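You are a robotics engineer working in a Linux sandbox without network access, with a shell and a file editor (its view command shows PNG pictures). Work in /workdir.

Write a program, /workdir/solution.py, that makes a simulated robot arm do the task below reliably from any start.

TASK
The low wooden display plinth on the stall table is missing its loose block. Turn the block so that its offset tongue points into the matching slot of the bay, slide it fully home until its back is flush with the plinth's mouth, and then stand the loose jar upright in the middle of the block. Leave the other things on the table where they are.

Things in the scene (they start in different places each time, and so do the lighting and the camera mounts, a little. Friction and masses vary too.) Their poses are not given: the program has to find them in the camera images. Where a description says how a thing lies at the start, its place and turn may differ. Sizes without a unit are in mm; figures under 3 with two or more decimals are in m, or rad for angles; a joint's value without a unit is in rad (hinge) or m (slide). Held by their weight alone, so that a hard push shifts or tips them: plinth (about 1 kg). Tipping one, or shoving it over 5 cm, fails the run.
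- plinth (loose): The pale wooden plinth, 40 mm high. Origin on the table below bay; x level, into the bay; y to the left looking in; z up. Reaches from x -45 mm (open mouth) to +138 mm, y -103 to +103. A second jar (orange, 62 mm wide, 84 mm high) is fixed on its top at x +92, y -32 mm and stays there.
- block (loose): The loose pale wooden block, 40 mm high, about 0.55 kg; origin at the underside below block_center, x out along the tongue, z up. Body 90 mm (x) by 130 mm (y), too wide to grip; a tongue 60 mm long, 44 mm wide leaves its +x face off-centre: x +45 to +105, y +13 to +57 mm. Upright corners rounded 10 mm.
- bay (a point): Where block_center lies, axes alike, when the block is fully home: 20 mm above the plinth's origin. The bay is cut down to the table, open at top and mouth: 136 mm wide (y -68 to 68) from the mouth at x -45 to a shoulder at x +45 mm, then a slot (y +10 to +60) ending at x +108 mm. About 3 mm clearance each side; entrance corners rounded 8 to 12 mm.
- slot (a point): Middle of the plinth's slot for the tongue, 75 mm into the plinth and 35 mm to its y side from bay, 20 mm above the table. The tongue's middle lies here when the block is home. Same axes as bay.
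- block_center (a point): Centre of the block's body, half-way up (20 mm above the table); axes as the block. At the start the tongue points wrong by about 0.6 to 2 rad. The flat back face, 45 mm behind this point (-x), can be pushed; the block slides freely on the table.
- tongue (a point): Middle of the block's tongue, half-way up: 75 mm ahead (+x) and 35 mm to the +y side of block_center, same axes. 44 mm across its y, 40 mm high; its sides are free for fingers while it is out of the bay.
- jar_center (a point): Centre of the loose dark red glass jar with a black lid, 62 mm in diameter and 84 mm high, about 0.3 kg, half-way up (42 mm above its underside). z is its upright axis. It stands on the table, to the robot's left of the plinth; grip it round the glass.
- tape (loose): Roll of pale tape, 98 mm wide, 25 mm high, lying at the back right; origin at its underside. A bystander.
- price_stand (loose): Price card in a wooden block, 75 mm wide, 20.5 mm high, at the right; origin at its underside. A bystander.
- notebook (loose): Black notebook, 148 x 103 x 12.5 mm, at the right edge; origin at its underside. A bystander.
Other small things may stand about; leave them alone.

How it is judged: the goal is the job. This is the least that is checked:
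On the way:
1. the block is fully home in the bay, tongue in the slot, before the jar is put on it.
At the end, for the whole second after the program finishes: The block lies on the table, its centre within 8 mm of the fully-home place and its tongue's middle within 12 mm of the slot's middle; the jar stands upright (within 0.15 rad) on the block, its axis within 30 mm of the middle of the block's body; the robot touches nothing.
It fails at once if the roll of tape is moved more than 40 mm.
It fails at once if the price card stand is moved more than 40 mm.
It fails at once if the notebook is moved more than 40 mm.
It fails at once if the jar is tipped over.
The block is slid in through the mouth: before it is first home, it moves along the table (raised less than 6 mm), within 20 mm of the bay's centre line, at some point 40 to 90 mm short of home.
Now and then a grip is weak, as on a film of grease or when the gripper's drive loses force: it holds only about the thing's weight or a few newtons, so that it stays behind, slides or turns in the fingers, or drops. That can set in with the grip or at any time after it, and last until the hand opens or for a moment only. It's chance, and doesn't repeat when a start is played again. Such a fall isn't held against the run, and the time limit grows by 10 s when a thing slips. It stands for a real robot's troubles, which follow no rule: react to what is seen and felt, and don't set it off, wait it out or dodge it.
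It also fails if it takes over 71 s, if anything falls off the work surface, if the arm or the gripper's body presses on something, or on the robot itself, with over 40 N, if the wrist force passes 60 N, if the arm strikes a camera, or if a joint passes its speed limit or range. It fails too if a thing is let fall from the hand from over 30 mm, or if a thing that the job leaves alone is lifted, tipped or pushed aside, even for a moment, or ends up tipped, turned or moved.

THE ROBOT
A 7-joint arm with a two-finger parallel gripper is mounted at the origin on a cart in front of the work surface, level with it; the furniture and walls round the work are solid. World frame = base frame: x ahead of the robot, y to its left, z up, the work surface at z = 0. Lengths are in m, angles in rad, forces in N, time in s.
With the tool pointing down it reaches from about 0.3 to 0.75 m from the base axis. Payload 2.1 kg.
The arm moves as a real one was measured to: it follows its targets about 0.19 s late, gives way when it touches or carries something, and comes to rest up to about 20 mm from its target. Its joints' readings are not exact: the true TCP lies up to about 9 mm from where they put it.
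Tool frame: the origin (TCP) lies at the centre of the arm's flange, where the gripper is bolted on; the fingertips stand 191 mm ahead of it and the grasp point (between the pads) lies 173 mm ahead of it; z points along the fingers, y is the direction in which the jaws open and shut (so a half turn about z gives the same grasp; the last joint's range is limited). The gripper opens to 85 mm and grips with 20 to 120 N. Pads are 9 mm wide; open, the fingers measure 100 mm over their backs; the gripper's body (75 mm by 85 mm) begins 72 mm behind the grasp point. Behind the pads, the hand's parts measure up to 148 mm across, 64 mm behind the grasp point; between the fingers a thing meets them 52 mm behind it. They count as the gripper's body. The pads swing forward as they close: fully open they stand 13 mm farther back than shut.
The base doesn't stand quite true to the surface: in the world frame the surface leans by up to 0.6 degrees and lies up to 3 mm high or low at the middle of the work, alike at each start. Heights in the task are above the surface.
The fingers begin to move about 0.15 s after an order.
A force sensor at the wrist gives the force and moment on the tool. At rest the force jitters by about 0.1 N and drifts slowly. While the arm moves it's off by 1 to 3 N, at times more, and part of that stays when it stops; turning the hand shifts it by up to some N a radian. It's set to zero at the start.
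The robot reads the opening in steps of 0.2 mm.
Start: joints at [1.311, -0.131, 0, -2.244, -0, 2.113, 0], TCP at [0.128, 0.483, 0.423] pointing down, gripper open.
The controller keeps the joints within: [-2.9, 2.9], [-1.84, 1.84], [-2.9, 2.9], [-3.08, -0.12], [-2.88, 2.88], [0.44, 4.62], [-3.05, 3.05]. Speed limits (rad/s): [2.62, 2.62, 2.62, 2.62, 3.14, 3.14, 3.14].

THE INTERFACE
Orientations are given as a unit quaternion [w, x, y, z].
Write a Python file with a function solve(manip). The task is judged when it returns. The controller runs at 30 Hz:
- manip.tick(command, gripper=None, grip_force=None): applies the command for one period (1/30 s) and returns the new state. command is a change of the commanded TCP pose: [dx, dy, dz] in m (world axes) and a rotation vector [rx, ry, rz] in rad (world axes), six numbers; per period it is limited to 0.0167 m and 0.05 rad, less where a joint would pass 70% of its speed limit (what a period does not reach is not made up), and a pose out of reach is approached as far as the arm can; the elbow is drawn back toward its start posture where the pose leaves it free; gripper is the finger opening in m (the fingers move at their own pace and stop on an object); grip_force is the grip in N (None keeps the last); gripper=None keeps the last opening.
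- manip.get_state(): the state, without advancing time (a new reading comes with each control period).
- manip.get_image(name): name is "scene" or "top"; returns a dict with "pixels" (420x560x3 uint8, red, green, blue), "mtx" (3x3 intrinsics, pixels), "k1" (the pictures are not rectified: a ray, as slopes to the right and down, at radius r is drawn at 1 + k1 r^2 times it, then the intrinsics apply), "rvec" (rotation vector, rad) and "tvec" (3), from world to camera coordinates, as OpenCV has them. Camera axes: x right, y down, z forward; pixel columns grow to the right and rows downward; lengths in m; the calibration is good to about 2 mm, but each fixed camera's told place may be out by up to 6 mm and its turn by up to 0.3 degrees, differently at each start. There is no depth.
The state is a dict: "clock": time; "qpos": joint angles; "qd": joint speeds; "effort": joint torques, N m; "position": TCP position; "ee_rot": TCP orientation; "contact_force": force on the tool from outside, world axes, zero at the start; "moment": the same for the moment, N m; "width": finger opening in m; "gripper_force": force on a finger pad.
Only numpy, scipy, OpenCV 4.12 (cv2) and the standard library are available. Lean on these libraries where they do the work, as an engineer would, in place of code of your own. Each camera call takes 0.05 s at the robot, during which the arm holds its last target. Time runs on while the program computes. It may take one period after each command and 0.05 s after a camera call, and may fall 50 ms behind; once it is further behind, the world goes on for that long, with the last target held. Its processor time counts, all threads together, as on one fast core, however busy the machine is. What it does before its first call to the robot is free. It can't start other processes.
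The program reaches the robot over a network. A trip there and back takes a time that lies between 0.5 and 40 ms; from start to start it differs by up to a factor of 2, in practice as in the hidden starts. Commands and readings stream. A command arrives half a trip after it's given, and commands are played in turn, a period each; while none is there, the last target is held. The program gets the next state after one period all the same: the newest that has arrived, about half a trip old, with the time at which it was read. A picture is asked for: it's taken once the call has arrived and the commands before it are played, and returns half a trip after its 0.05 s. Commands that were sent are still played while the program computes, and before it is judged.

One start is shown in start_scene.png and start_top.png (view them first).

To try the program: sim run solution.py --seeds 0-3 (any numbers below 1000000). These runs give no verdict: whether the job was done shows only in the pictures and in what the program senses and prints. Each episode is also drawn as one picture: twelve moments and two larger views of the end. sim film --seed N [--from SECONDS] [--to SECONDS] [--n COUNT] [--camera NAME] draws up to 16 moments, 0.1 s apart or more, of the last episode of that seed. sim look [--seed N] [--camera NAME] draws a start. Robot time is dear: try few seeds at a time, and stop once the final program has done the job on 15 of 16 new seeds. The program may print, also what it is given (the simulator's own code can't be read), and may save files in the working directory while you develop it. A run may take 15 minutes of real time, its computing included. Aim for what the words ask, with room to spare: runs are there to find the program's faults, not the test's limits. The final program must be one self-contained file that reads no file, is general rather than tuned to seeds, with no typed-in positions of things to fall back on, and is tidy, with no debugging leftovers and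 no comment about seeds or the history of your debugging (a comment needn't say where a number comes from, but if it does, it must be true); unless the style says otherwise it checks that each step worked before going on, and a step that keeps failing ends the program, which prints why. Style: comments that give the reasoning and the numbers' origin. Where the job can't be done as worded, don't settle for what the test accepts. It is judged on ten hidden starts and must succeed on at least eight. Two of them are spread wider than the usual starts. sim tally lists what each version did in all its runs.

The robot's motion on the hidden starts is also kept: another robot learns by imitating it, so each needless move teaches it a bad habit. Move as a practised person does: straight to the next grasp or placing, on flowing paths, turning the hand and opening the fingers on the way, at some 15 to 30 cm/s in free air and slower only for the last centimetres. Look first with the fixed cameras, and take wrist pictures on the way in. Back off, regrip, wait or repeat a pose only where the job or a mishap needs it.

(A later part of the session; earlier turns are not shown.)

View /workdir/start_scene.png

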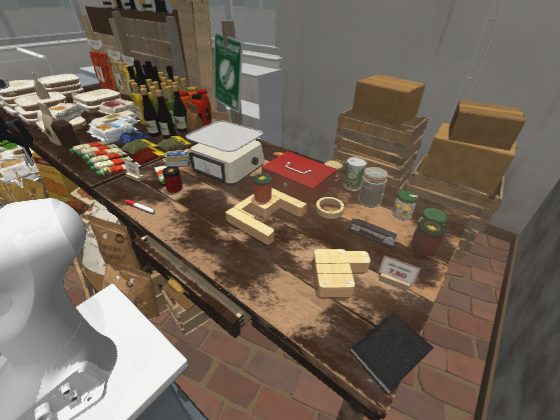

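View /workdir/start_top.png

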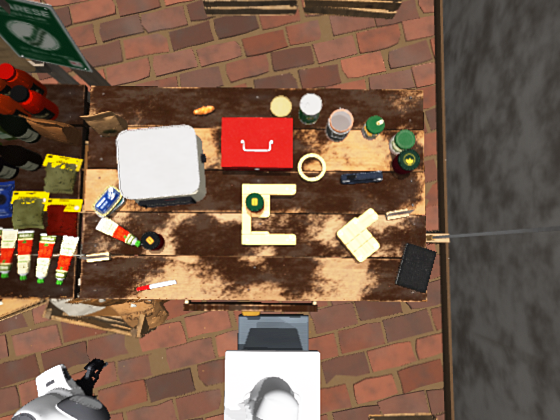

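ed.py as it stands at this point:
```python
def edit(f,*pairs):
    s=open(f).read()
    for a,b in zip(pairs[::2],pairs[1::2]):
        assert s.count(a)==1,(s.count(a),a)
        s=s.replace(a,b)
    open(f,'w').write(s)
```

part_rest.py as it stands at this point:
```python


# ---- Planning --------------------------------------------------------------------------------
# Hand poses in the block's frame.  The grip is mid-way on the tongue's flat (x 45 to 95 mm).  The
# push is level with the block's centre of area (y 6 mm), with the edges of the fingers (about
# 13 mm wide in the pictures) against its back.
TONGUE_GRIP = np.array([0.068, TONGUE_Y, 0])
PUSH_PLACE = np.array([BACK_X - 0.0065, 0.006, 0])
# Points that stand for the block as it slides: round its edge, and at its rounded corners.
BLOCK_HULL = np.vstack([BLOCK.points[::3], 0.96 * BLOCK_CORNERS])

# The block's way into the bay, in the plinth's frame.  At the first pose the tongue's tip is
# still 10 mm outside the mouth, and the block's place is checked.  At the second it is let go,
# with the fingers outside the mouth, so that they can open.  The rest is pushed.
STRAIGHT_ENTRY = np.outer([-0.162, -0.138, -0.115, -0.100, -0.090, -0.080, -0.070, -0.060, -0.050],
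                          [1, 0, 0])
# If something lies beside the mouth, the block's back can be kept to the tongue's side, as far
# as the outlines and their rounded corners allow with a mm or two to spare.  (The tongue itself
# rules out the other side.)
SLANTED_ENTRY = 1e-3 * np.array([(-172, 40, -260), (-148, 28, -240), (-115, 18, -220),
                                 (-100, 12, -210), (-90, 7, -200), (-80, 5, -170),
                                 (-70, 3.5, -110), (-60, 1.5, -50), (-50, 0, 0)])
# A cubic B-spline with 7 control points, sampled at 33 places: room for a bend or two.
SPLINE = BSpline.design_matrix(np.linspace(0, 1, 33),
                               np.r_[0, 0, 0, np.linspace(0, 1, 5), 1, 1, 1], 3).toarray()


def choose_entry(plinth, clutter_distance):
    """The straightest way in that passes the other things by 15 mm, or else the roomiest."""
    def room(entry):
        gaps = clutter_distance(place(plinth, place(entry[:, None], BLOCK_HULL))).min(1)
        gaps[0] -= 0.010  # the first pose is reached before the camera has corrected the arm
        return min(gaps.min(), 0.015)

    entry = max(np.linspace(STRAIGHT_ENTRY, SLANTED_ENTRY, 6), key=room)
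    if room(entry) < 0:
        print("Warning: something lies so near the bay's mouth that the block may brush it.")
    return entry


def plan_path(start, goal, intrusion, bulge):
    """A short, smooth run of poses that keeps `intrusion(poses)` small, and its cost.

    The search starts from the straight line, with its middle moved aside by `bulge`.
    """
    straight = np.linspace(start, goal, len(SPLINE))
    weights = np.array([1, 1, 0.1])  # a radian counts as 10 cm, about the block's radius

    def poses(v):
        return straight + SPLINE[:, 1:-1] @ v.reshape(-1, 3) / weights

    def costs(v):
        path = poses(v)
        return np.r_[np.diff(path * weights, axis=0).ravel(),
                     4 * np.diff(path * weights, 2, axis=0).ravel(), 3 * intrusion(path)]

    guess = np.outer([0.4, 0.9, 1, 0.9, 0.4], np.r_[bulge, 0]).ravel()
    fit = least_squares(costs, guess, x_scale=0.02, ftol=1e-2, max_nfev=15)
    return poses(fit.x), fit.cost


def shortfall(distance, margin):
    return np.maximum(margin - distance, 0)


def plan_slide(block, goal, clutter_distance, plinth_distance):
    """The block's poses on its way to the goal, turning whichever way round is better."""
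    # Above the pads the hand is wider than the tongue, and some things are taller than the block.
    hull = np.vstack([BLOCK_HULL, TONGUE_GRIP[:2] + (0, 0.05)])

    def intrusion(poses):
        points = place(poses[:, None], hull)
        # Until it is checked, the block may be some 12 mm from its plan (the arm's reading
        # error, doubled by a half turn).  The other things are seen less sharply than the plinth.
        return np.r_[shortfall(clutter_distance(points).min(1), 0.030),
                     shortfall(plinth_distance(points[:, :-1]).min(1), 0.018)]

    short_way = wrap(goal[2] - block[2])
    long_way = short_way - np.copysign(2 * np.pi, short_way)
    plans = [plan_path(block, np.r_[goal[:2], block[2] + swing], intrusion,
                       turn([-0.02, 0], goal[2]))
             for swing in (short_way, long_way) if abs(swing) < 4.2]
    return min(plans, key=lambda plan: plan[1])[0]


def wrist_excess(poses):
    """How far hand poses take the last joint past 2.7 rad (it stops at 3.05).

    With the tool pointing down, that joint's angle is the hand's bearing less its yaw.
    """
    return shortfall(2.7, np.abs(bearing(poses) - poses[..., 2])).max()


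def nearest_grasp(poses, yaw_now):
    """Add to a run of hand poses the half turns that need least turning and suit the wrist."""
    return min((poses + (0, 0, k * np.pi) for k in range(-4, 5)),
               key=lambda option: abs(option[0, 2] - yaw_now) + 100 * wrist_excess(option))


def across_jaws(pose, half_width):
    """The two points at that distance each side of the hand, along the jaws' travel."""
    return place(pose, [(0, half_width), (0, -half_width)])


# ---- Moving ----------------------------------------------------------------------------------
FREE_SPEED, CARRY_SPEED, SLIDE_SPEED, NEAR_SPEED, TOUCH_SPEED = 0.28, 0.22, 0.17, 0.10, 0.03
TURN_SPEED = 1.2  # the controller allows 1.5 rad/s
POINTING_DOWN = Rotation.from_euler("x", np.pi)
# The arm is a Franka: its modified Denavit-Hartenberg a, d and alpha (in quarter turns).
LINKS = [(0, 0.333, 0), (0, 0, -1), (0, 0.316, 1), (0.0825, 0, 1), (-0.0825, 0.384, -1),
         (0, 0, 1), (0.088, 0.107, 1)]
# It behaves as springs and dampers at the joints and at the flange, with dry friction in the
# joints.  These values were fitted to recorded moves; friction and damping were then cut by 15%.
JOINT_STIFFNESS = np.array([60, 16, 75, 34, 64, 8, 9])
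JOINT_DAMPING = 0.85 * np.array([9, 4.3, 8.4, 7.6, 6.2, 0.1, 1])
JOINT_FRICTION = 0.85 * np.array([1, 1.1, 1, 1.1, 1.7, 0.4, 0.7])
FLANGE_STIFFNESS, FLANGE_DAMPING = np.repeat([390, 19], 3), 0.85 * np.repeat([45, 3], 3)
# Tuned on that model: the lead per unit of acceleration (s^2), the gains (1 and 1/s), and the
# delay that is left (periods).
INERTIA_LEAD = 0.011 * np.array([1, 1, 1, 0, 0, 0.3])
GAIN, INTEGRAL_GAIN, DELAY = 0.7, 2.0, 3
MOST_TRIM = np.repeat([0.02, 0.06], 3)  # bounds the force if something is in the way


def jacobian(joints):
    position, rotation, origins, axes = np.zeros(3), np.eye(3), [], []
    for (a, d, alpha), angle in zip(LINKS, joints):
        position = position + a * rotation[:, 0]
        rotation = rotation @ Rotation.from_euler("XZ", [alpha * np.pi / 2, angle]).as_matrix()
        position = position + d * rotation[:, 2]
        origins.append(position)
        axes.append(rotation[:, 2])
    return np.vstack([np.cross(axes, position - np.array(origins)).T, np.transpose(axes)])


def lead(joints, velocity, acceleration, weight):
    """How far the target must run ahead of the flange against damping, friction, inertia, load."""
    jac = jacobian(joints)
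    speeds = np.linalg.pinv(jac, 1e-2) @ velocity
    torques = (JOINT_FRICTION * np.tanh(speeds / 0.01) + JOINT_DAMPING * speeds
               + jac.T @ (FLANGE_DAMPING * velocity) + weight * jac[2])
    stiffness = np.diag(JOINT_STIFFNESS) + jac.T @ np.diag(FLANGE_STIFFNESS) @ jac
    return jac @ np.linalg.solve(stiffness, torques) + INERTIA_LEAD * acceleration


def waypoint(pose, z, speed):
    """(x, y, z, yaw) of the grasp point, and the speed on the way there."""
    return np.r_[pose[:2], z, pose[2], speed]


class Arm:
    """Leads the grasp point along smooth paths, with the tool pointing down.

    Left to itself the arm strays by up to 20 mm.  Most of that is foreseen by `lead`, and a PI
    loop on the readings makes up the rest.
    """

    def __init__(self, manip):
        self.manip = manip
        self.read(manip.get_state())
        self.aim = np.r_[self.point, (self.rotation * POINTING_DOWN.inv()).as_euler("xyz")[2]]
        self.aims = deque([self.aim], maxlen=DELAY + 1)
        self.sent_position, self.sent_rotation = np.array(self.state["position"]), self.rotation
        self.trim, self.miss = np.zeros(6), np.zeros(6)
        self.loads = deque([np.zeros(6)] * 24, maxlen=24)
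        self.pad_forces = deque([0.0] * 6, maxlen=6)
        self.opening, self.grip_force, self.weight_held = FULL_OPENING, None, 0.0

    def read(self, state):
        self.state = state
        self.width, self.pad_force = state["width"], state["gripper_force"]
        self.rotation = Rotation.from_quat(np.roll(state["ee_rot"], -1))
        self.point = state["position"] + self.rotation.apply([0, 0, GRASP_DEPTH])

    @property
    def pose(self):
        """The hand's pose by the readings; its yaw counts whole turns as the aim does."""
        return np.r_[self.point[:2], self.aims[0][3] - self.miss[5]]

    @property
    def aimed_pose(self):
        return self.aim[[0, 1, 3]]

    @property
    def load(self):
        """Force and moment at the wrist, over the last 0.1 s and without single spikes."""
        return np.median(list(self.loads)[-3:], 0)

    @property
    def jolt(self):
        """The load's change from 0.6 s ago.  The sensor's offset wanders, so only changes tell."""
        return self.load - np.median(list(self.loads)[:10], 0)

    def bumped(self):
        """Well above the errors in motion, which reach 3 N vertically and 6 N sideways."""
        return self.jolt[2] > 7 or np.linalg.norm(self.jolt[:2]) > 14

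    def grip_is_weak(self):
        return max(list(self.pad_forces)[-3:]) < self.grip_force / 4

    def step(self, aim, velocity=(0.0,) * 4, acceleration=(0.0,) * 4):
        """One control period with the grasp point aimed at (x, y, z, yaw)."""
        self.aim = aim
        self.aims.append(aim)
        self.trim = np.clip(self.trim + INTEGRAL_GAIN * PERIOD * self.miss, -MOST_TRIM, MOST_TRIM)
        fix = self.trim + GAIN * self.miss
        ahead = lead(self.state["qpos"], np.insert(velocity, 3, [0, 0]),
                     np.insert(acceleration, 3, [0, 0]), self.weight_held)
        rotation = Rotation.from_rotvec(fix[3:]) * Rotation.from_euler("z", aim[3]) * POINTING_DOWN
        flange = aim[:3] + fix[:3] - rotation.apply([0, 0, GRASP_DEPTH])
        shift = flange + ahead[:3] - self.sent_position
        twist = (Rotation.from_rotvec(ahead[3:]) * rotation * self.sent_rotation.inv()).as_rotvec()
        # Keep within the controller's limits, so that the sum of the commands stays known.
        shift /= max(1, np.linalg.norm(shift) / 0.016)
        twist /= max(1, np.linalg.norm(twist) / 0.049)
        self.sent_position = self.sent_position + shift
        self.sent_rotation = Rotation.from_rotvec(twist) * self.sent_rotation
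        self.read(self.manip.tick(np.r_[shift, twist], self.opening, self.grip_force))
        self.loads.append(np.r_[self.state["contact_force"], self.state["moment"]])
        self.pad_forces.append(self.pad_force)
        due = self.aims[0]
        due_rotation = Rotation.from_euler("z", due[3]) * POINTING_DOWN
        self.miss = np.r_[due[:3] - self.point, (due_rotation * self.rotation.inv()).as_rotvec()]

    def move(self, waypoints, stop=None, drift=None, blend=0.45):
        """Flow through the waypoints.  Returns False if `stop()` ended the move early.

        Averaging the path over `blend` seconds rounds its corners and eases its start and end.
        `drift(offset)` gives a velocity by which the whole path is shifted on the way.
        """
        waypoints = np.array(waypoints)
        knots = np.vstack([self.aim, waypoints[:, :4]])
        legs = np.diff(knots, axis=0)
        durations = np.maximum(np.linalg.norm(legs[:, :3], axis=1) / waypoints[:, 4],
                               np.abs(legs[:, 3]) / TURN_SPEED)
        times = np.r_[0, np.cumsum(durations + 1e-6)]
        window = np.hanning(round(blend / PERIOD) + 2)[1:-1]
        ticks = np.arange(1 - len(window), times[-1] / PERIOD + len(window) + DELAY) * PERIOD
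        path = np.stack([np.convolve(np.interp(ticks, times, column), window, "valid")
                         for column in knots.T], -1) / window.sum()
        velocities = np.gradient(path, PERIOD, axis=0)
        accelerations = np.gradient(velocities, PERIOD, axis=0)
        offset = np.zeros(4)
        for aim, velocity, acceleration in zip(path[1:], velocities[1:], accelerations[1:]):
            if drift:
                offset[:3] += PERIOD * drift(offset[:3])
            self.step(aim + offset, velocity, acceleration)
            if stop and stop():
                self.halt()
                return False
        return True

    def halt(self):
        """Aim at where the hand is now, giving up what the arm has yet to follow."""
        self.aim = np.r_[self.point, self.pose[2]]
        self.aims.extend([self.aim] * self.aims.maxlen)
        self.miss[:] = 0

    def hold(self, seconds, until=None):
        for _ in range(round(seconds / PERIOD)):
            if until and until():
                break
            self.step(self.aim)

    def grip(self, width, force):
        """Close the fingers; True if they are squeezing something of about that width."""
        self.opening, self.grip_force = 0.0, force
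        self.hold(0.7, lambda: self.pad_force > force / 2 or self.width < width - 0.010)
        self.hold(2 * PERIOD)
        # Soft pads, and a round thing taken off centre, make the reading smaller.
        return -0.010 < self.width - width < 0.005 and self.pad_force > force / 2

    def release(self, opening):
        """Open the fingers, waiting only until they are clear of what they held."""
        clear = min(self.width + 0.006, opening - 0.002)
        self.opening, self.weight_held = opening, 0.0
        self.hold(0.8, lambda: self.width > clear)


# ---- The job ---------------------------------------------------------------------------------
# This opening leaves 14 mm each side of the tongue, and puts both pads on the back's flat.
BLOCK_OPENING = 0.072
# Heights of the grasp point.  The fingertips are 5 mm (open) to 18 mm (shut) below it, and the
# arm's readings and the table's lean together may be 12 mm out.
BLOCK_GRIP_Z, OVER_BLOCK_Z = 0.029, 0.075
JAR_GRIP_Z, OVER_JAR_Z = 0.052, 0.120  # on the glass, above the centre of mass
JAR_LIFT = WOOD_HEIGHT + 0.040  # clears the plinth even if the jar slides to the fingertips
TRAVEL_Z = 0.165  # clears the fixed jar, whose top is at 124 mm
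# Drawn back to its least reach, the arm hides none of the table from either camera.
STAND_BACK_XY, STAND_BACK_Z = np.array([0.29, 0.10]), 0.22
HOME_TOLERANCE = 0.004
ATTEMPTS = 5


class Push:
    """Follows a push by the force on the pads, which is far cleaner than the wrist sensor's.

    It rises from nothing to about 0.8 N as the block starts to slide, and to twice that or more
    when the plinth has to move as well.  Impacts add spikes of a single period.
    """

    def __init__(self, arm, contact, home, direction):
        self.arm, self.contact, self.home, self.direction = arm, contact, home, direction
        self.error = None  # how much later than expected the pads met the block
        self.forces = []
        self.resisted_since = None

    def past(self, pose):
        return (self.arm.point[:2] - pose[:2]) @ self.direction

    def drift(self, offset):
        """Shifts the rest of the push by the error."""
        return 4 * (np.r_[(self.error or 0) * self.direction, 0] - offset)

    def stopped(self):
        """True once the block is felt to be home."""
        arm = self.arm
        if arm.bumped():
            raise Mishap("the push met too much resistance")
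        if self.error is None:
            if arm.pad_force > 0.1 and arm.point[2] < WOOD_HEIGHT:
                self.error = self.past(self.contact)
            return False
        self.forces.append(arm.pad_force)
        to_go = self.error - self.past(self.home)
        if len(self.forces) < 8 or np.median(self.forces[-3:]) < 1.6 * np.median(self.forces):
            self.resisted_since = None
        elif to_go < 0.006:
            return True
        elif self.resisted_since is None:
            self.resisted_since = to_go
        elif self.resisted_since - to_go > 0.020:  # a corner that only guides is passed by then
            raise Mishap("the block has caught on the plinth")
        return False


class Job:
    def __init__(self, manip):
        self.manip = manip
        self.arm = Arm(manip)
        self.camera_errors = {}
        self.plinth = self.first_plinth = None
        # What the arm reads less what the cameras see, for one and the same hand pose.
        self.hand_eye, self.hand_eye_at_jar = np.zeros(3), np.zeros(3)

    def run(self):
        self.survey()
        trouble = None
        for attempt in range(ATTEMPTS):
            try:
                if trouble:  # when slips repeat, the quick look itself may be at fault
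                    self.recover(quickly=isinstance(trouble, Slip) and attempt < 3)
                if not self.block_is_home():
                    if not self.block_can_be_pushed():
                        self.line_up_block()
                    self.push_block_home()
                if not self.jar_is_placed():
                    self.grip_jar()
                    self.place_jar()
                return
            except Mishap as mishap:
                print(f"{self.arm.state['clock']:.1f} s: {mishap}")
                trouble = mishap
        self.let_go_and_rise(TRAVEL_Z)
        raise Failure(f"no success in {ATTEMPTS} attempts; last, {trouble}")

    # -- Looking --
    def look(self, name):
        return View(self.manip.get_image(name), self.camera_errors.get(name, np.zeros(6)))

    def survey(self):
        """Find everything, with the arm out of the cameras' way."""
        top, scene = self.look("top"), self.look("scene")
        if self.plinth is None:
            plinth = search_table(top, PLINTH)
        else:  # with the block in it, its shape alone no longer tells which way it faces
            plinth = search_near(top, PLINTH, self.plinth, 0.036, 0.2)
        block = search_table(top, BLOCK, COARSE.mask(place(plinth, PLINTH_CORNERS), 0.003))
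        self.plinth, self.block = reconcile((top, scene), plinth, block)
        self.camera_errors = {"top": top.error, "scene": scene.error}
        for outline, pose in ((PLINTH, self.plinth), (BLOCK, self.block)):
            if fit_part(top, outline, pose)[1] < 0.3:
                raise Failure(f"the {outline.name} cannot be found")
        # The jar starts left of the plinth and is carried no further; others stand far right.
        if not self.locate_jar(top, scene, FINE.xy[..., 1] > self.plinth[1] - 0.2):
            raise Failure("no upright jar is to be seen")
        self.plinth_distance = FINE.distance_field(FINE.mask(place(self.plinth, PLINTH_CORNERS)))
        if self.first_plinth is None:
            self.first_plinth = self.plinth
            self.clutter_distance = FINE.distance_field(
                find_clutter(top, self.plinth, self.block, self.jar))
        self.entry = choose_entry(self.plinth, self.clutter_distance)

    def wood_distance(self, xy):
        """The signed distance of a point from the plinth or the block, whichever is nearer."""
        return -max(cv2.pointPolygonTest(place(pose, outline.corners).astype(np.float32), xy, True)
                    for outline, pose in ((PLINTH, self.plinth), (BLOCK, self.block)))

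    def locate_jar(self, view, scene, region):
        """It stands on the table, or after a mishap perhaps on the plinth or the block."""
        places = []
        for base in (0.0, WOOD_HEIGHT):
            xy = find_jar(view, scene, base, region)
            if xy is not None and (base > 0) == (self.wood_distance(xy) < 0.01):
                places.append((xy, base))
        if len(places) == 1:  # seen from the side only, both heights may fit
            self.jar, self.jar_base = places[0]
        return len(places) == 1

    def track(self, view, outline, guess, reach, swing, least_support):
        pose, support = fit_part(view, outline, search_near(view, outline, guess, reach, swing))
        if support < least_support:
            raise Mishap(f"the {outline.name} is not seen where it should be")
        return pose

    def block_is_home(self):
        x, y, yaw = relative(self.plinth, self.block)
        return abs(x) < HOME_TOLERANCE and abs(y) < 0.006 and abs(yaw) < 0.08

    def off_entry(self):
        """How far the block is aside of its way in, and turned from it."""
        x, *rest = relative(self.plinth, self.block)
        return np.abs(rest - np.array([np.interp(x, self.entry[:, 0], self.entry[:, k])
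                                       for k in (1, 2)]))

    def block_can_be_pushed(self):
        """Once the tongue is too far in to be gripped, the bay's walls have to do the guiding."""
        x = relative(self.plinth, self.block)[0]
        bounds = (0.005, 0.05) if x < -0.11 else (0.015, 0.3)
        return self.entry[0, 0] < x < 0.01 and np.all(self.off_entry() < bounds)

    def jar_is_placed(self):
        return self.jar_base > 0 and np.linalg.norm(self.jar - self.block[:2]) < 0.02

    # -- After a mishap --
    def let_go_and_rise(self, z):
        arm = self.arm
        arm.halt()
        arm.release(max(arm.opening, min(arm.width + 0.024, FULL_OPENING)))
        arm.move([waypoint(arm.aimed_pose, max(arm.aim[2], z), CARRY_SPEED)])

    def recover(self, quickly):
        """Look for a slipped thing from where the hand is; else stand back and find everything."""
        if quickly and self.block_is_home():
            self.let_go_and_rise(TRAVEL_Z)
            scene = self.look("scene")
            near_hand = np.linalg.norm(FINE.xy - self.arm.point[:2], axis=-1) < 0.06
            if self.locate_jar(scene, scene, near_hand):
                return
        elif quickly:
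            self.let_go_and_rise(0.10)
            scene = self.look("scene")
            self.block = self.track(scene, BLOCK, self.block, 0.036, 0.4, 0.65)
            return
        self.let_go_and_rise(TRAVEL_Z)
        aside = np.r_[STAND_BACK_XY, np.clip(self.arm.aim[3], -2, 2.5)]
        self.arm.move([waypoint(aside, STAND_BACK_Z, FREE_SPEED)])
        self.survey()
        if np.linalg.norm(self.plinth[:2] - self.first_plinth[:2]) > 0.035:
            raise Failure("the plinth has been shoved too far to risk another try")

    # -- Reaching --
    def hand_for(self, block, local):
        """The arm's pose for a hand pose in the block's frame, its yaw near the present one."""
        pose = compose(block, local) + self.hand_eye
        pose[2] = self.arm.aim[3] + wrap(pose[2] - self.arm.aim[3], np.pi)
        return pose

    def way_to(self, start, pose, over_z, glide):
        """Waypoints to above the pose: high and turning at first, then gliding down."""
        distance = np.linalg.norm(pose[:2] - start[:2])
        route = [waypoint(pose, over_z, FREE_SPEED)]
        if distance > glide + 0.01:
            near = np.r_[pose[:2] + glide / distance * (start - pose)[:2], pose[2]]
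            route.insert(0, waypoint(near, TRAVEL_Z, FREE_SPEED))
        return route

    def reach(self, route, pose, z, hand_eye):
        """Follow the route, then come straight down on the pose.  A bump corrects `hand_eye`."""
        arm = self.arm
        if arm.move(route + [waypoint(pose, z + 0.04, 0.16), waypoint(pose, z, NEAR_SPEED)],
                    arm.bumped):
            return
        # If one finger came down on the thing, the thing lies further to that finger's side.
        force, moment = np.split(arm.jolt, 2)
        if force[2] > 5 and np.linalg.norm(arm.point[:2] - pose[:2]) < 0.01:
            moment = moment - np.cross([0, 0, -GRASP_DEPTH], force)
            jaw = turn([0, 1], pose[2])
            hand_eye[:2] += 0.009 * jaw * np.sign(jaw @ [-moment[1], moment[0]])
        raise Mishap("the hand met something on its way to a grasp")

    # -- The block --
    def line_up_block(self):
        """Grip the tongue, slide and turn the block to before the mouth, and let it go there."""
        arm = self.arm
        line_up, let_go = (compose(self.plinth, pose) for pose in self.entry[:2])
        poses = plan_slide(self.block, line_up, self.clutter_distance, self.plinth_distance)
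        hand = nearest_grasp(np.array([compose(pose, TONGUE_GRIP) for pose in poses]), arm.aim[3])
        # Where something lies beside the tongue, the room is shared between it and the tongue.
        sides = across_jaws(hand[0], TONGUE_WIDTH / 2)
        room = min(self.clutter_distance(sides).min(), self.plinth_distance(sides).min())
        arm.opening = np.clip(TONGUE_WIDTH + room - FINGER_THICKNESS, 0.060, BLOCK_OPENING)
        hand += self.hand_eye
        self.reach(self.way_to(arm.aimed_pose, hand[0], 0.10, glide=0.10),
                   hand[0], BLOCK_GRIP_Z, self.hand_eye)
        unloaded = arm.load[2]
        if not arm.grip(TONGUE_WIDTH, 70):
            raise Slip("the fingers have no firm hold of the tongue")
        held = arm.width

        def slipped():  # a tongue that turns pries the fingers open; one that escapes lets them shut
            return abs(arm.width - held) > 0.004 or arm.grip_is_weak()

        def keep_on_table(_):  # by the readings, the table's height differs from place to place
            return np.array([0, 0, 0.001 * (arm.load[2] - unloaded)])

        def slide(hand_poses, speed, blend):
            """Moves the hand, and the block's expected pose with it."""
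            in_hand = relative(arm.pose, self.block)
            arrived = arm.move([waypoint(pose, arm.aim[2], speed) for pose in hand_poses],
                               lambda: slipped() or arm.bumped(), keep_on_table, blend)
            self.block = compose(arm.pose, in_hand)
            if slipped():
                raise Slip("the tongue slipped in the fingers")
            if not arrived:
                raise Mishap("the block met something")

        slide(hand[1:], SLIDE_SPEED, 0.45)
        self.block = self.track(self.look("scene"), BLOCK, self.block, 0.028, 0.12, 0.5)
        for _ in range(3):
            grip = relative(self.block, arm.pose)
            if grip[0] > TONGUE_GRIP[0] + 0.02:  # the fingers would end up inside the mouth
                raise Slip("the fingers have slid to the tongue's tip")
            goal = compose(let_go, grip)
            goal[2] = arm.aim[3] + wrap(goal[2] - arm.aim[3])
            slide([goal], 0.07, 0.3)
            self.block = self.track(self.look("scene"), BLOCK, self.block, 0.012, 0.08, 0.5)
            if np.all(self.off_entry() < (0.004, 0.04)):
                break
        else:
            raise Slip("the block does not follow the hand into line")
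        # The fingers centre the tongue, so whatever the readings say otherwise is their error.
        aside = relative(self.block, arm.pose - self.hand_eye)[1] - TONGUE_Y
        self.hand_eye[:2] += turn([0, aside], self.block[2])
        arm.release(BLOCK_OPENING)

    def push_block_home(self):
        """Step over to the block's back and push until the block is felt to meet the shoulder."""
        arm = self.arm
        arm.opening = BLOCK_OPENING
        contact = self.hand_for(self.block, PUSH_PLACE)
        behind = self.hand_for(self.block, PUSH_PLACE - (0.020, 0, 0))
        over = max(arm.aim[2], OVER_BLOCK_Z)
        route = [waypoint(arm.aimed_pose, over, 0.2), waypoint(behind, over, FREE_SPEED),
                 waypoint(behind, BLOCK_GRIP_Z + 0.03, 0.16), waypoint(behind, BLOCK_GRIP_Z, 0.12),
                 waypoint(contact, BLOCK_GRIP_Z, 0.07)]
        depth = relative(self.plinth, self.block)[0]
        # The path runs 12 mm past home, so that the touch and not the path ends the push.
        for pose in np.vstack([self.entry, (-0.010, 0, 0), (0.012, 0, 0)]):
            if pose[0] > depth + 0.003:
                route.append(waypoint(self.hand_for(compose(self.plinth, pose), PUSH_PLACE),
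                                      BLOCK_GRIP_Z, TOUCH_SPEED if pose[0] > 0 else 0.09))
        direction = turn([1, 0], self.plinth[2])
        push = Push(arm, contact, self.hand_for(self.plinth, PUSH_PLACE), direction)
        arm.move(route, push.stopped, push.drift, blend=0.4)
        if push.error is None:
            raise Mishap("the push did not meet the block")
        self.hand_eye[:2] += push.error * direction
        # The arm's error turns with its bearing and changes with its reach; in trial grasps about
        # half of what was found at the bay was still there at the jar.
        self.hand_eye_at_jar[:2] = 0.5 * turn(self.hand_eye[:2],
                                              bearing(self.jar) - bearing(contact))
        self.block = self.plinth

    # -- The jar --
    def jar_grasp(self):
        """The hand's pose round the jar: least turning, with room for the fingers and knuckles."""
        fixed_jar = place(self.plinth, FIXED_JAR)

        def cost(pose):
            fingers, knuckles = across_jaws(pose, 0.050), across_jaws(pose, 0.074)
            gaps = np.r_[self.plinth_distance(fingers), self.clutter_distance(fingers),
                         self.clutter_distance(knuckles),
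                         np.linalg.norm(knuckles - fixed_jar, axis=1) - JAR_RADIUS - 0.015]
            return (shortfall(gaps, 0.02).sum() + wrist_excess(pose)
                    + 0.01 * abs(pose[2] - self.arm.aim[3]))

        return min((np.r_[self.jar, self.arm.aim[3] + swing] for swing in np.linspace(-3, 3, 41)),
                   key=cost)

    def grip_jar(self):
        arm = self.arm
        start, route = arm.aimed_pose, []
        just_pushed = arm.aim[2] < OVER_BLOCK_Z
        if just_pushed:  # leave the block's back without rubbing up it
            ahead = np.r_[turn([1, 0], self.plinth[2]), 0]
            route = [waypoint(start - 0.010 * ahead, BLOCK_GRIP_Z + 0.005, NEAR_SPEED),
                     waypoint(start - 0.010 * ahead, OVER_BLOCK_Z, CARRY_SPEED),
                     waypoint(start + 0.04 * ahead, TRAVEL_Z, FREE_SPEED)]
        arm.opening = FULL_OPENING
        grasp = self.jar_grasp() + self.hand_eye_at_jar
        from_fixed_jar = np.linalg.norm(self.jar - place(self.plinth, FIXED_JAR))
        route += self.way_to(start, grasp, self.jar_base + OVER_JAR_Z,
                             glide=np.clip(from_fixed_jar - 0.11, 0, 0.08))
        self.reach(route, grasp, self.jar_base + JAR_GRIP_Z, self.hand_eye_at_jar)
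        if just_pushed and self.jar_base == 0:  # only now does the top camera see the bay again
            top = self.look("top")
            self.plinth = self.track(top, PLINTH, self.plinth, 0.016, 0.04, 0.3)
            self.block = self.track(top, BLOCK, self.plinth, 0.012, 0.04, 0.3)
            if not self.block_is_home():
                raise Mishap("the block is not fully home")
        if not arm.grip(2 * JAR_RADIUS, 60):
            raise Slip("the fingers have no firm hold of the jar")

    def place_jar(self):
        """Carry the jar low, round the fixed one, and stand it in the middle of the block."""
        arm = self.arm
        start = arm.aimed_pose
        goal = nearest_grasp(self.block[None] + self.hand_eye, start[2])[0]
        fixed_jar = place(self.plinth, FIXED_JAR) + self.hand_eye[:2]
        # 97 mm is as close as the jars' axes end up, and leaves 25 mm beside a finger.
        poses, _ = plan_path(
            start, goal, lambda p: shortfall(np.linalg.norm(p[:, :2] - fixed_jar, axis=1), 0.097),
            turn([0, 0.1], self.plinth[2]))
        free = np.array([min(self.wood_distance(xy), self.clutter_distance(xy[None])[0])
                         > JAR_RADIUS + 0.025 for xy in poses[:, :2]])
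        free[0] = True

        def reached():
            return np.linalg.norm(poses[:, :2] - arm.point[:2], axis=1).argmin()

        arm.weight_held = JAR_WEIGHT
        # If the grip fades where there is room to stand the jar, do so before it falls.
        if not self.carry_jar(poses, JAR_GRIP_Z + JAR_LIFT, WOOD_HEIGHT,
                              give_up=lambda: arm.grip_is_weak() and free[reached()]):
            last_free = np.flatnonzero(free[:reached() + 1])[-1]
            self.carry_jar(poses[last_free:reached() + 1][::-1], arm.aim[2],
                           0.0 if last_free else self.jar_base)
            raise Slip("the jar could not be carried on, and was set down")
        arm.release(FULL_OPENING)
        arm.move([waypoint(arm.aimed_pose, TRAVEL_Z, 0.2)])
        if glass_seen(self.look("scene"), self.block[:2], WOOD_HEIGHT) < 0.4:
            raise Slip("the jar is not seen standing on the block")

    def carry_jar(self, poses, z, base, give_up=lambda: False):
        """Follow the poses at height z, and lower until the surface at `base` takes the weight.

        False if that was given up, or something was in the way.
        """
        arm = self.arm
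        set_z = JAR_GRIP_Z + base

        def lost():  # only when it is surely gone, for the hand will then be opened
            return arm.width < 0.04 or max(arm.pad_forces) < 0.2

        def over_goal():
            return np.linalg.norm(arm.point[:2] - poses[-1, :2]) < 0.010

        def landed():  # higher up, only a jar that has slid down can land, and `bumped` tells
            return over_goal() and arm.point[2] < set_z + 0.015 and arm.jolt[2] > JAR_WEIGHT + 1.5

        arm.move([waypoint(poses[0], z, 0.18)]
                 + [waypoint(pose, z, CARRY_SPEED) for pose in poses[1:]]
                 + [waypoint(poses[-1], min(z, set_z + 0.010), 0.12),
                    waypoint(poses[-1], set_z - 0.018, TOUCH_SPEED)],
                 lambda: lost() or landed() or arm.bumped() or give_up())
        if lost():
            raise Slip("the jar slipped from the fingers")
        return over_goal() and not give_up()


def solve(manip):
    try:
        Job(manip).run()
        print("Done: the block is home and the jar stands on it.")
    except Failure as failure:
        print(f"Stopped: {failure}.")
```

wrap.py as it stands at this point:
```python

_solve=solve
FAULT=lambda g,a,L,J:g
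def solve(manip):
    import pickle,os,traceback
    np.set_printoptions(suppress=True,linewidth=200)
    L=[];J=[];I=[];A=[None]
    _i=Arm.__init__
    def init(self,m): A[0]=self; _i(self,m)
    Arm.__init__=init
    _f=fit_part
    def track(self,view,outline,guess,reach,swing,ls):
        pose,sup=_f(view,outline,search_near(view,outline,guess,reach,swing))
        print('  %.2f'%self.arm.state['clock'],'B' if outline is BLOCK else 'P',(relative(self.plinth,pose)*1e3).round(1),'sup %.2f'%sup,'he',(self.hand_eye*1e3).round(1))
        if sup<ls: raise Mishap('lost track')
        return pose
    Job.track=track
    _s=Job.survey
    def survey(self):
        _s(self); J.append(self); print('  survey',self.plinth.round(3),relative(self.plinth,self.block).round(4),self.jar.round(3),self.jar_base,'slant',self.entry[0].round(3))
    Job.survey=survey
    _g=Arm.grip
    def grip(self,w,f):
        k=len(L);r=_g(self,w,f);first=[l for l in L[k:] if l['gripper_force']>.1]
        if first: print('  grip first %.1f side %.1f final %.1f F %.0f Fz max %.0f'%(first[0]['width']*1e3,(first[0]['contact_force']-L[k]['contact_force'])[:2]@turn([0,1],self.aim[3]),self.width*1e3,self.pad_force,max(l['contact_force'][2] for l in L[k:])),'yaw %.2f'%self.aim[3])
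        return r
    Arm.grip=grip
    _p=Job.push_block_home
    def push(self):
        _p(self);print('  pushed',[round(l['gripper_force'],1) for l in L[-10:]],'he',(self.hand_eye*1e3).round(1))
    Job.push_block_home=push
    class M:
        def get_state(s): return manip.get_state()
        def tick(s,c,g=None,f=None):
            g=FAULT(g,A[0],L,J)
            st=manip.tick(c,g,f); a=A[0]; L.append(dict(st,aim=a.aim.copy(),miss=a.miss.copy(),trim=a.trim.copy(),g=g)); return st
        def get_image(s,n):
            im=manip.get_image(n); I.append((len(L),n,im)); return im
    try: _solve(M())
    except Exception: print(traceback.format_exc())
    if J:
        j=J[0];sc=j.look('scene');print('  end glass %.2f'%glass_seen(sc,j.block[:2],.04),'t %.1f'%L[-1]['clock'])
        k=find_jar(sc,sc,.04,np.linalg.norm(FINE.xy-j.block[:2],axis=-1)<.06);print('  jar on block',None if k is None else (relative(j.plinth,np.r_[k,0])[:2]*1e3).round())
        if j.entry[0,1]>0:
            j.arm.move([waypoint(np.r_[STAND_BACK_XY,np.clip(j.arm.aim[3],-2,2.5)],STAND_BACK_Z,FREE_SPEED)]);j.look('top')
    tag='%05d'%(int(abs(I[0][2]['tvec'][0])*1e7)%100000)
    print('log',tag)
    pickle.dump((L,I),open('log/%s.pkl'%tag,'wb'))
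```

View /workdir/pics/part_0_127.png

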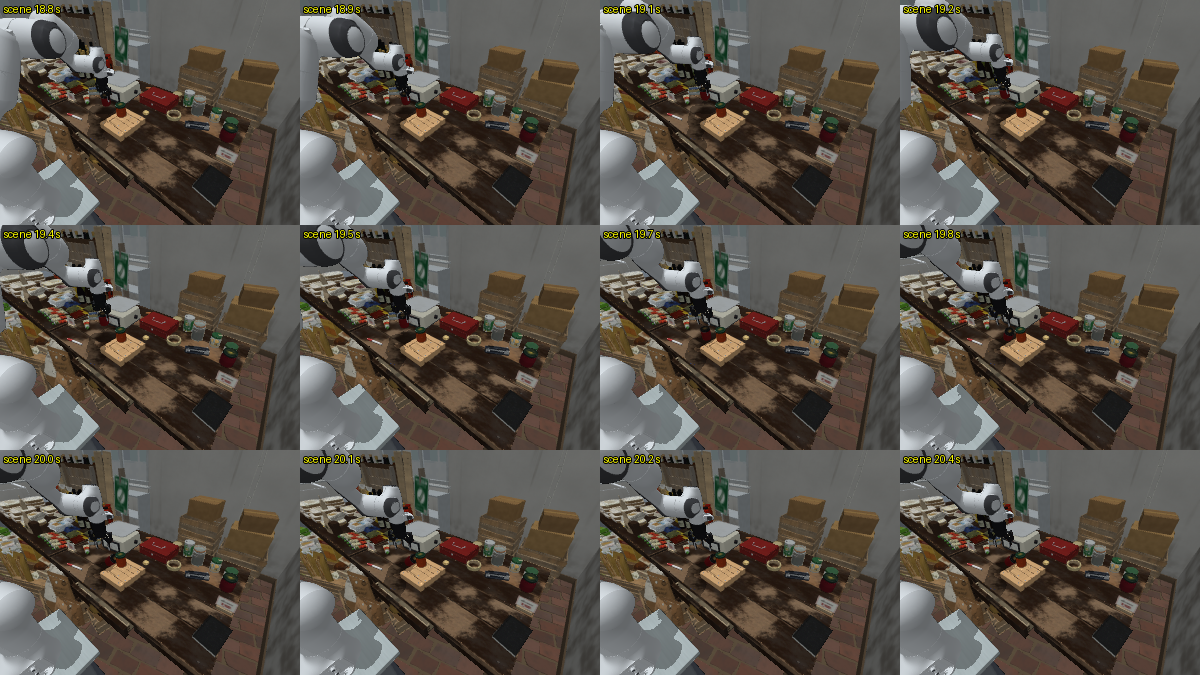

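```bash
cd /workdir; python3 - <<'E'
from ed import edit
edit('part_rest.py',
"JAR_LIFT = WOOD_HEIGHT + 0.040  # clears the plinth even if the jar slides to the fingertips",
"""# The jar is carried low and not fast, for it topples easily if it drops.
JAR_LIFT, JAR_SPEED = WOOD_HEIGHT + 0.022, 0.16""",
"[waypoint(poses[0], z, 0.18)]","[waypoint(poses[0], z, JAR_SPEED)]",
"[waypoint(pose, z, CARRY_SPEED) for","[waypoint(pose, z, JAR_SPEED) for",
"min(z, set_z + 0.010), 0.12)","min(z, set_z + 0.010), NEAR_SPEED)",
'''which reach 3 N vertically and 6 N sideways."""
        return self.jolt[2] > 7 or np.linalg.norm(self.jolt[:2]) > 14''','''seen to reach 5 N vertically and 6 N sideways."""
        return self.jolt[2] > 8 or np.linalg.norm(self.jolt[:2]) > 12''',
"Well above the errors in motion,","Above the errors in motion,",
"JAR_WEIGHT + 1.5","JAR_WEIGHT + 2")
E
sed -i 's/CARRY_SPEED/RISE_SPEED/g' part_rest.py
cat part_vision.py part_rest.py wrap.py > dev.py
sed -n '/^ST={}/,$p' fA.py | sed 's/<.108/<.102/' > fa_tail; cat dev.py fa_tail > fA.py; sim run fA.py --seeds 120,127
```

```text
seed 120: ran (27.0 s, 0.37 s of it while the program computed)
  peaks (forces smoothed over 0.04 s; joint_speed as a share of its limit): {'wrist_N': 10.65, 'joint_speed': 0.4}
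  printed:
      survey [ 0.493 -0.072  1.253] [-0.201  -0.0973 -2.5477] [0.571 0.409] 0.0 slant [-0.162  0.    -0.   ]
      grip first 42.1 side -0.9 final 42.1 F 71 Fz max 0 yaw -1.29
      8.06 B [-160.4    3.3   -0.8] sup 0.88 he [0. 0. 0.]
      8.84 B [-136.7    0.1    7.6] sup 0.97 he [0. 0. 0.]
      pushed [0.8, 0.8, 0.8, 0.8, 0.7, 0.7, 0.7, 0.7, 1.8, 2.0] he [ 1.1 -2.9  0. ]
      16.33 P [ 3.6  0.6 -3.3] sup 0.85 he [ 1.1 -2.9  0. ]
      16.33 B [ -1.4   1.5 -15.3] sup 0.79 he [ 1.1 -2.9  0. ]
      grip first 79.1 side -2.2 final 59.8 F 69 Fz max 2 yaw 2.45
    17.5 s: the jar slipped from the fingers
      grip first 83.7 side -1.9 final 59.5 F 68 Fz max 2 yaw 2.46
    21.8 s: the jar slipped from the fingers
    Stopped: no upright jar is to be seen.
      end glass 0.00 t 25.2
      jar on block None
    log 26782
seed 127: ran (29.44 s, 0.33 s of it while the program computed)
  peaks (forces smoothed over 0.04 s; joint_speed as a share of its limit): {'wrist_N': 17.63, 'joint_speed': 0.5}
  printed:
      survey [0.516 0.04  1.556] [-0.2083 -0.023   1.1729] [0.593 0.348] 0.0 slant [-0.162  0.    -0.   ]
      grip first 49.8 side -0.5 final 42.0 F 72 Fz max 0 yaw -0.41
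      6.15 B [-165.3    4.4  -22.8] sup 1.09 he [0. 0. 0.]
      7.00 B [-137.3    0.2   -6.3] sup 1.18 he [0. 0. 0.]
      pushed [0.6, 0.6, 0.6, 0.6, 0.6, 0.6, 0.6, 0.6, 1.8, 1.9] he [ 4.3 -8.6  0. ]
      14.42 P [ 3.1 -0.1  0.6] sup 0.90 he [ 4.3 -8.6  0. ]
      14.42 B [ -1.3   0.6 -22.4] sup 0.87 he [ 4.3 -8.6  0. ]
      grip first 62.8 side -2.3 final 60.2 F 70 Fz max 2 yaw 0.06
    15.3 s: the jar slipped from the fingers
      grip first 67.8 side 0.6 final 60.1 F 70 Fz max 2 yaw 0.07
    19.7 s: the jar slipped from the fingers
      grip first 62.8 side 0.8 final 60.1 F 70 Fz max 0 yaw 0.42
    25.2 s: the jar slipped from the fingers
      survey [0.513 0.04  1.552] [-0.001   0.0003 -0.0153] [0.515 0.027] 0.04 slant [-0.162  0.    -0.   ]
    Done: the block is home and the jar stands on it.
      end glass 0.81 t 27.7
      jar on block [-14.  -2.]
    log 65017
seed 120 drawn, picture: /workdir/pics/film_34_120.png
seed 127 drawn, picture: /workdir/pics/film_34_127.png
2 run
```

```bash
cd /workdir; cat > he.py <<'E'
import pickle,glob
exec(open('dev.py').read())
np.set_printoptions(precision=1,suppress=True,linewidth=200)
def hand(l):
    R=Rotation.from_quat(np.roll(l['ee_rot'],-1));return np.r_[(l['position']+R.apply([0,0,.173]))[:2],(R*POINTING_DOWN.inv()).as_euler('xyz')[2]]
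rows=[]
for f in sorted(glob.glob('log/[0-9]*.pkl')):
    L,I=pickle.load(open(f,'rb'));top,scene=View(I[0][2]),View(I[1][2])
    p=search_table(top,PLINTH); b=search_table(top,BLOCK,COARSE.mask(place(p,PLINTH.corners),0.003));p,b=reconcile((top,scene),p,b)
    j=find_jar(top,scene,0,FINE.xy[...,1]>0);out=[]
    g=[l['g'] for l in L];starts=[i for i in range(1,len(L)) if g[i]==0 and g[i-1]>0.055 and L[i]['width']>.058 and L[i]['gripper_force']<1]
    done=set()
    for i in starts:
        kind='jar' if L[i]['aim'][2]>.04 else 'tongue'
        if kind in done: continue
        done.add(kind);k=next(k for k in range(i,len(L)) if L[k]['gripper_force']>.1);h=hand(L[k-1]);jaw=turn([0,1],h[2])
        obj,W=(j,.064) if kind=='jar' else (compose(b,TONGUE_GRIP)[:2],.044)
        if np.linalg.norm(h[:2]-obj)>.02: continue
        off=max((L[k]['width']+L[k-1]['width'])/2-W,0)/2
        sg=np.sign(np.mean([l['contact_force'][:2] for l in L[k:k+2]],0)@jaw-np.mean([l['contact_force'][:2] for l in L[k-3:k]],0)@jaw)
        e=(h[:2]-obj)@jaw+sg*off
        rows.append((kind=='jar',*h,e));out.append('%s at %s jawrel %.2f e %.1f (off %.1f)'%(kind,h[:2].round(2)*100,wrap(h[2]+np.pi/2-bearing(h)),e*1e3,sg*off*1e3))
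    print(f,*out,sep=' | ')
R=np.array(rows);jar,x,y,yaw,e=R.T;e=e*1e3;a=yaw+np.pi/2;be=np.arctan2(y,x)
F={'world':[np.cos(a),np.sin(a)],'base':[np.cos(a-be),np.sin(a-be)],'tool':[a*0+1]}
for keys in (['world'],['base'],['base','tool'],['world','base'],['world','base','tool']):
    A=np.array(sum((F[k] for k in keys),[])).T;w=np.linalg.lstsq(A,e,rcond=None)[0];r=e-A@w
    print(keys,w,'rms %.1f jar %.1f'%(r.std(),r[jar>0].std()),'of',e.std().round(1),r[jar>0])
E
python3 he.py
```

```text
log/08653.pkl | tongue at [ 66. -16.] jawrel 0.90 e -3.1 (off -4.2) | jar at [59. 34.] jawrel -2.62 e -0.5 (off -8.1)
log/10413.pkl | tongue at [ 43. -24.] jawrel 3.12 e -6.7 (off -6.7) | jar at [52. 38.] jawrel -0.43 e 3.4 (off -0.0)
log/10859.pkl | tongue at [ 56. -27.] jawrel 2.35 e -7.1 (off -6.7) | jar at [46. 39.] jawrel 1.83 e -2.6 (off 8.1)
log/22089.pkl | tongue at [ 62. -28.] jawrel 1.68 e -3.7 (off -4.8) | jar at [43. 46.] jawrel 1.89 e -2.1 (off -6.3)
log/26782.pkl | tongue at [ 58. -35.] jawrel 0.82 e 1.1 (off -0.0) | jar at [57. 41.] jawrel -2.89 e -9.9 (off -8.7)
log/27183.pkl | tongue at [ 43. -26.] jawrel -2.03 e 5.2 (off 0.0) | jar at [46. 44.] jawrel -2.83 e -0.6 (off 1.3)
log/30859.pkl | tongue at [ 59. -31.] jawrel 3.00 e -4.2 (off -4.8) | jar at [46. 44.] jawrel 1.94 e -9.2 (off -3.8)
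log/42184.pkl | tongue at [ 59. -31.] jawrel -3.12 e -4.3 (off -4.2) | jar at [57. 33.] jawrel -1.06 e 7.8 (off 3.1)
log/51111.pkl | tongue at [ 46. -25.] jawrel -2.80 e 1.0 (off 0.0) | jar at [51. 35.] jawrel 3.02 e -2.2 (off 1.3)
log/64707.pkl | tongue at [ 65. -30.] jawrel 1.68 e -4.8 (off -6.7) | jar at [54. 37.] jawrel 2.26 e -9.9 (off -0.7)
log/65017.pkl | tongue at [ 46. -17.] jawrel 1.52 e -2.9 (off -4.2) | jar at [60. 35.] jawrel 1.10 e -3.3 (off -0.7)
log/65528.pkl | tongue at [ 57. -15.] jawrel -2.37 e 0.3 (off -0.0) | jar at [55. 41.] jawrel 2.98 e -3.0 (off 1.3)
log/72598.pkl | tongue at [ 67. -22.] jawrel 1.23 e -1.3 (off -2.3) | jar at [47. 42.] jawrel 1.87 e -0.5 (off 6.3)
log/83923.pkl | tongue at [ 58. -24.] jawrel 1.64 e -6.8 (off -5.4) | jar at [52. 25.] jawrel 2.99 e 0.5 (off -10.4)
log/87279.pkl | tongue at [ 46. -30.] jawrel 2.93 e -2.2 (off -2.3) | jar at [55. 33.] jawrel -0.62 e 5.1 (off 1.3)
['world'] [ 3.2 -3.9] rms 3.4 jar 3.9 of 4.2 [ -2.2   1.    2.2   2.5 -10.9  -2.5  -4.6   3.   -1.1  -5.8   0.8  -1.9   4.2   2.3   1.6]
['base'] [ 3.4 -4.3] rms 2.7 jar 3.3 of 4.2 [ 0.3 -1.5  2.4  3.1 -7.7  1.3 -3.9  2.4  1.7 -4.4 -1.   1.1  4.6  4.5 -0.2]
['base', 'tool'] [ 3.6 -4.5  0.3] rms 2.7 jar 3.3 of 4.2 [ 0.1 -2.   2.3  3.  -7.9  1.2 -4.   1.8  1.6 -4.5 -1.2  1.   4.5  4.4 -0.7]
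['world', 'base'] [-1.  -0.2  4.4 -4.2] rms 2.7 jar 3.3 of 4.2 [ 0.5 -1.3  1.9  2.5 -7.5  1.6 -4.5  2.7  1.7 -4.8 -1.4  1.1  4.   4.4  0.1]
['world', 'base', 'tool'] [-1.2 -0.3  4.8 -4.4  0.4] rms 2.6 jar 3.3 of 4.2 [ 0.2 -2.   1.6  2.3 -7.8  1.4 -4.7  2.   1.5 -4.9 -1.7  0.9  3.8  4.3 -0.6]
```

```bash
cd /workdir; python3 - <<'E'
from ed import edit
s=open('part_rest.py').read()
a=s.index("    def hand_for(");b=s.index("    def way_to(")
s=s[:a]+s[b:]
a=s.index("        contact = self.hand_for(");b=s.index("        arm.move(route, push.stopped")
s=s[:a]+'''        start = relative(self.plinth, self.block)
        # The path runs 12 mm past home, so that the touch and not the path ends the push.
        way = np.vstack([self.entry, (-0.010, 0, 0), (0.012, 0, 0)])
        way = np.vstack([compose(start, np.array([-0.020, 0, 0])), start,
                         way[way[:, 0] > start[0] + 0.003], np.zeros(3)])
        hand = np.array([compose(compose(self.plinth, pose), PUSH_PLACE) for pose in way])
        behind, contact, *onward, end, home = nearest_grasp(hand + self.hand_eye, arm.aim[3])
        over = max(arm.aim[2], OVER_BLOCK_Z)
        route = ([waypoint(arm.aimed_pose, over, RISE_SPEED), waypoint(behind, over, FREE_SPEED),
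                  waypoint(behind, BLOCK_GRIP_Z + 0.03, 0.16), waypoint(behind, BLOCK_GRIP_Z, 0.12),
                  waypoint(contact, BLOCK_GRIP_Z, 0.07)]
                 + [waypoint(pose, BLOCK_GRIP_Z, NEAR_SPEED) for pose in onward]
                 + [waypoint(end, BLOCK_GRIP_Z, TOUCH_SPEED)])
        direction = turn([1, 0], self.plinth[2])
        push = Push(arm, contact, home, direction)
'''+s[b:]
open('part_rest.py','w').write(s)
edit('part_rest.py',
"""in trial grasps about
        # half of what was found at the bay was still there at the jar.""","""in trial grasps about
        # 70% of what was found at the bay was still there at the jar.""",
"0.5 * turn(self.hand_eye","0.7 * turn(self.hand_eye",
"0.060, BLOCK_OPENING","0.064, BLOCK_OPENING",
"(-0.010, 0, 0), (0.012","(-0.012, 0, 0), (0.012",
"TRAVEL_Z, 0.2)])","TRAVEL_Z, RISE_SPEED)])")
edit('wrap.py',"if j.entry[0,1]>0:","if 1:")
E
cat part_vision.py part_rest.py wrap.py > dev.py; sim run dev.py --seeds 155,142,150,106,128,139,148,114 | grep -v "peaks\|printed\|drawn"
```

```text
seed 155: ran (27.63 s, 0.14 s of it while the program computed)
    Warning: something lies so near the bay's mouth that the block may brush it.
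      survey [0.636 0.033 1.916] [-0.0884  0.2624 -2.3086] [0.547 0.363] 0.0 slant [-0.172  0.04  -0.26 ]
      grip first 44.8 side -0.5 final 42.0 F 71 Fz max 0 yaw -0.39
      7.33 B [-166.9   35.5 -232. ] sup 0.97 he [0. 0. 0.]
      8.07 B [-147.3   26.5 -233. ] sup 1.20 he [0. 0. 0.]
      pushed [0.7, 0.7, 0.7, 0.7, 0.7, 0.6, 0.6, 0.5, 1.5, 1.6] he [ 0.7 -7.8  0. ]
      15.08 P [ 4.6  0.7 -2.6] sup 0.81 he [ 0.7 -7.8  0. ]
      15.08 B [ -1.3   2.  -19.9] sup 0.65 he [ 0.7 -7.8  0. ]
      grip first 67.8 side 1.0 final 59.0 F 70 Fz max 2 yaw 1.92
    17.3 s: the jar slipped from the fingers
      grip first 62.8 side 3.4 final 58.9 F 68 Fz max 2 yaw 1.91
    Done: the block is home and the jar stands on it.
      end glass 0.89 t 24.2
      jar on block [-1.  0.]
    log 90426
seed 142: ran (23.24 s, 0.28 s of it while the program computed)
      survey [0.526 0.051 1.546] [-0.131   0.0187  2.7614] [0.572 0.358] 0.0 slant [-0.162  0.    -0.   ]
      grip first 54.8 side -1.0 final 41.8 F 72 Fz max 2 yaw 1.17
      7.66 B [-149.8    5.1  -39. ] sup 1.14 he [0. 0. 0.]
      8.27 B [-141.9    1.4  -11.7] sup 1.16 he [0. 0. 0.]
      pushed [0.8, 0.8, 0.8, 0.9, 0.9, 0.9, 0.9, 1.1, 1.5, 1.8] he [ 3.7 -8.9  0. ]
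      15.02 P [ 3.5  0.  -2.9] sup 0.92 he [ 3.7 -8.9  0. ]
      15.02 B [ -0.9   0.1 -18.3] sup 0.89 he [ 3.7 -8.9  0. ]
      grip first 67.8 side -0.8 final 58.4 F 68 Fz max 1 yaw -0.70
    Done: the block is home and the jar stands on it.
      end glass 0.97 t 20.2
      jar on block [-0. -2.]
    log 04733
seed 150: ran (22.31 s, 0.23 s of it while the program computed)
      survey [0.533 0.146 1.639] [-0.286   0.0341  2.3655] [0.521 0.347] 0.0 slant [-0.162  0.    -0.   ]
      grip first 44.8 side 0.2 final 42.0 F 72 Fz max 0 yaw 0.86
      7.43 B [-167.7    1.3  -25.1] sup 1.10 he [0. 0. 0.]
      8.32 B [-137.    -0.7    0.3] sup 1.18 he [0. 0. 0.]
      pushed [0.7, 0.7, 0.7, 0.7, 0.7, 0.7, 0.7, 0.9, 1.6, 1.8] he [ 0.3 -2.   0. ]
      14.86 P [ 3.5  0.4 -3.5] sup 0.87 he [ 0.3 -2.   0. ]
      14.86 B [ -1.4   1.  -16.9] sup 0.87 he [ 0.3 -2.   0. ]
      grip first 67.8 side -2.4 final 59.9 F 68 Fz max 9 yaw -1.50
    Done: the block is home and the jar stands on it.
      end glass 0.74 t 19.3
      jar on block [ 5. -4.]
    log 48764
seed 106: ran (21.85 s, 0.17 s of it while the program computed)
      survey [0.53  0.012 1.732] [-0.2027 -0.0066  0.8451] [0.572 0.297] 0.0 slant [-0.162  0.    -0.   ]
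      grip first 42.0 side 0.9 final 42.0 F 72 Fz max 1 yaw -0.56
      5.99 B [-165.7    4.3    6.6] sup 0.77 he [0. 0. 0.]
      6.88 B [-138.5   -1.2  -10.9] sup 0.93 he [0. 0. 0.]
      pushed [0.7, 0.7, 0.7, 0.7, 0.7, 0.7, 0.7, 0.7, 2.8, 1.5] he [ 6.1 -4.1  0. ]
      13.56 P [ 3.6  0.4 -5. ] sup 0.90 he [ 6.1 -4.1  0. ]
      13.56 B [ -0.8   1.4 -14.2] sup 0.86 he [ 6.1 -4.1  0. ]
      grip first 69.2 side 2.0 final 61.0 F 69 Fz max 2 yaw -0.81
    Done: the block is home and the jar stands on it.
      end glass 0.92 t 18.8
      jar on block [-4.  2.]
    log 53677
seed 128: ran (22.88 s, 0.27 s of it while the program computed)
      survey [0.47  0.163 1.777] [-0.3782 -0.1459  0.23  ] [0.426 0.475] 0.0 slant [-0.162  0.    -0.   ]
      grip first 46.1 side -2.1 final 42.0 F 71 Fz max 2 yaw 2.01
      7.05 B [-168.2    7.    -7.4] sup 1.21 he [0. 0. 0.]
      7.94 B [-138.8   -1.4    2.2] sup 1.16 he [0. 0. 0.]
      pushed [0.7, 0.7, 0.7, 0.7, 0.7, 0.7, 0.7, 0.7, 1.2, 1.8] he [ 7.5 -7.   0. ]
      14.86 P [ 3.1  0.  -2.4] sup 0.79 he [ 7.5 -7.   0. ]
      14.86 B [ -1.3   1.6 -22.4] sup 0.70 he [ 7.5 -7.   0. ]
      grip first 64.2 side 1.4 final 57.8 F 70 Fz max 26 yaw 1.03
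    Done: the block is home and the jar stands on it.
      end glass 0.97 t 20.0
      jar on block [-7.  0.]
    log 52097
seed 139: ran (22.83 s, 0.14 s of it while the program computed)
      survey [0.518 0.01  0.906] [-0.1844 -0.1707 -1.3701] [0.586 0.325] 0.0 slant [-0.162  0.    -0.   ]
      grip first 51.0 side -1.2 final 42.3 F 71 Fz max 2 yaw -0.46
      7.22 B [-157.1    2.5   29.8] sup 0.89 he [0. 0. 0.]
      7.97 B [-137.3    0.2    3.4] sup 0.95 he [0. 0. 0.]
      pushed [0.4, 0.4, 0.4, 0.5, 0.5, 0.4, 0.4, 0.5, 2.4, 2.0] he [-2.4 -6.4  0. ]
      14.75 P [ 1.3 -0.  -0.9] sup 0.88 he [-2.4 -6.4  0. ]
      14.75 B [ -1.4   0.5 -23.1] sup 0.73 he [-2.4 -6.4  0. ]
      grip first 60.2 side -1.2 final 60.2 F 71 Fz max 1 yaw 0.75
    Done: the block is home and the jar stands on it.
      end glass 0.89 t 19.8
      jar on block [-0. -1.]
    log 86280
seed 148: ran (23.27 s, 0.27 s of it while the program computed)
      survey [0.512 0.102 1.579] [-0.3044 -0.163   2.1475] [0.474 0.401] 0.0 slant [-0.162  0.    -0.   ]
      grip first 51.2 side -2.2 final 42.0 F 72 Fz max 2 yaw 0.59
      7.92 B [-164.     3.1  -37.1] sup 1.27 he [0. 0. 0.]
      8.70 B [-138.6    1.6  -11.1] sup 1.29 he [0. 0. 0.]
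      pushed [0.5, 0.5, 0.5, 0.5, 0.5, 0.5, 0.5, 0.5, 1.5, 1.7] he [ 1. -0.  0.]
      15.38 P [ 4.  1. -3.] sup 0.74 he [ 1. -0.  0.]
      15.38 B [ -1.    1.8 -16.3] sup 0.80 he [ 1. -0.  0.]
      grip first 59.9 side 1.0 final 59.9 F 67 Fz max 1 yaw -1.71
    Done: the block is home and the jar stands on it.
      end glass 0.68 t 20.3
      jar on block [13.  4.]
    log 28578
seed 114: ran (21.95 s, 0.31 s of it while the program computed)
      survey [0.45  0.052 1.691] [-0.3899  0.0051 -1.7023] [0.405 0.247] 0.0 slant [-0.162  0.    -0.   ]
      grip first 54.8 side -0.1 final 42.3 F 71 Fz max 2 yaw -0.01
      7.65 B [-153.9    3.    42.1] sup 1.21 he [0. 0. 0.]
      8.36 B [-138.2    1.5    8.9] sup 1.20 he [0. 0. 0.]
      pushed [0.6, 0.6, 0.6, 0.6, 0.6, 0.6, 0.6, 0.6, 3.5, 1.8] he [ 5.2 -9.4  0. ]
      14.83 P [ 2.2 -0.4 -3. ] sup 0.75 he [ 5.2 -9.4  0. ]
      14.83 B [ -1.3   2.2 -16.9] sup 0.68 he [ 5.2 -9.4  0. ]
      grip first 63.0 side 3.2 final 60.2 F 69 Fz max 21 yaw 1.69
    Done: the block is home and the jar stands on it.
      end glass 0.97 t 19.2
      jar on block [-4.  4.]
    log 76507
8 run
```

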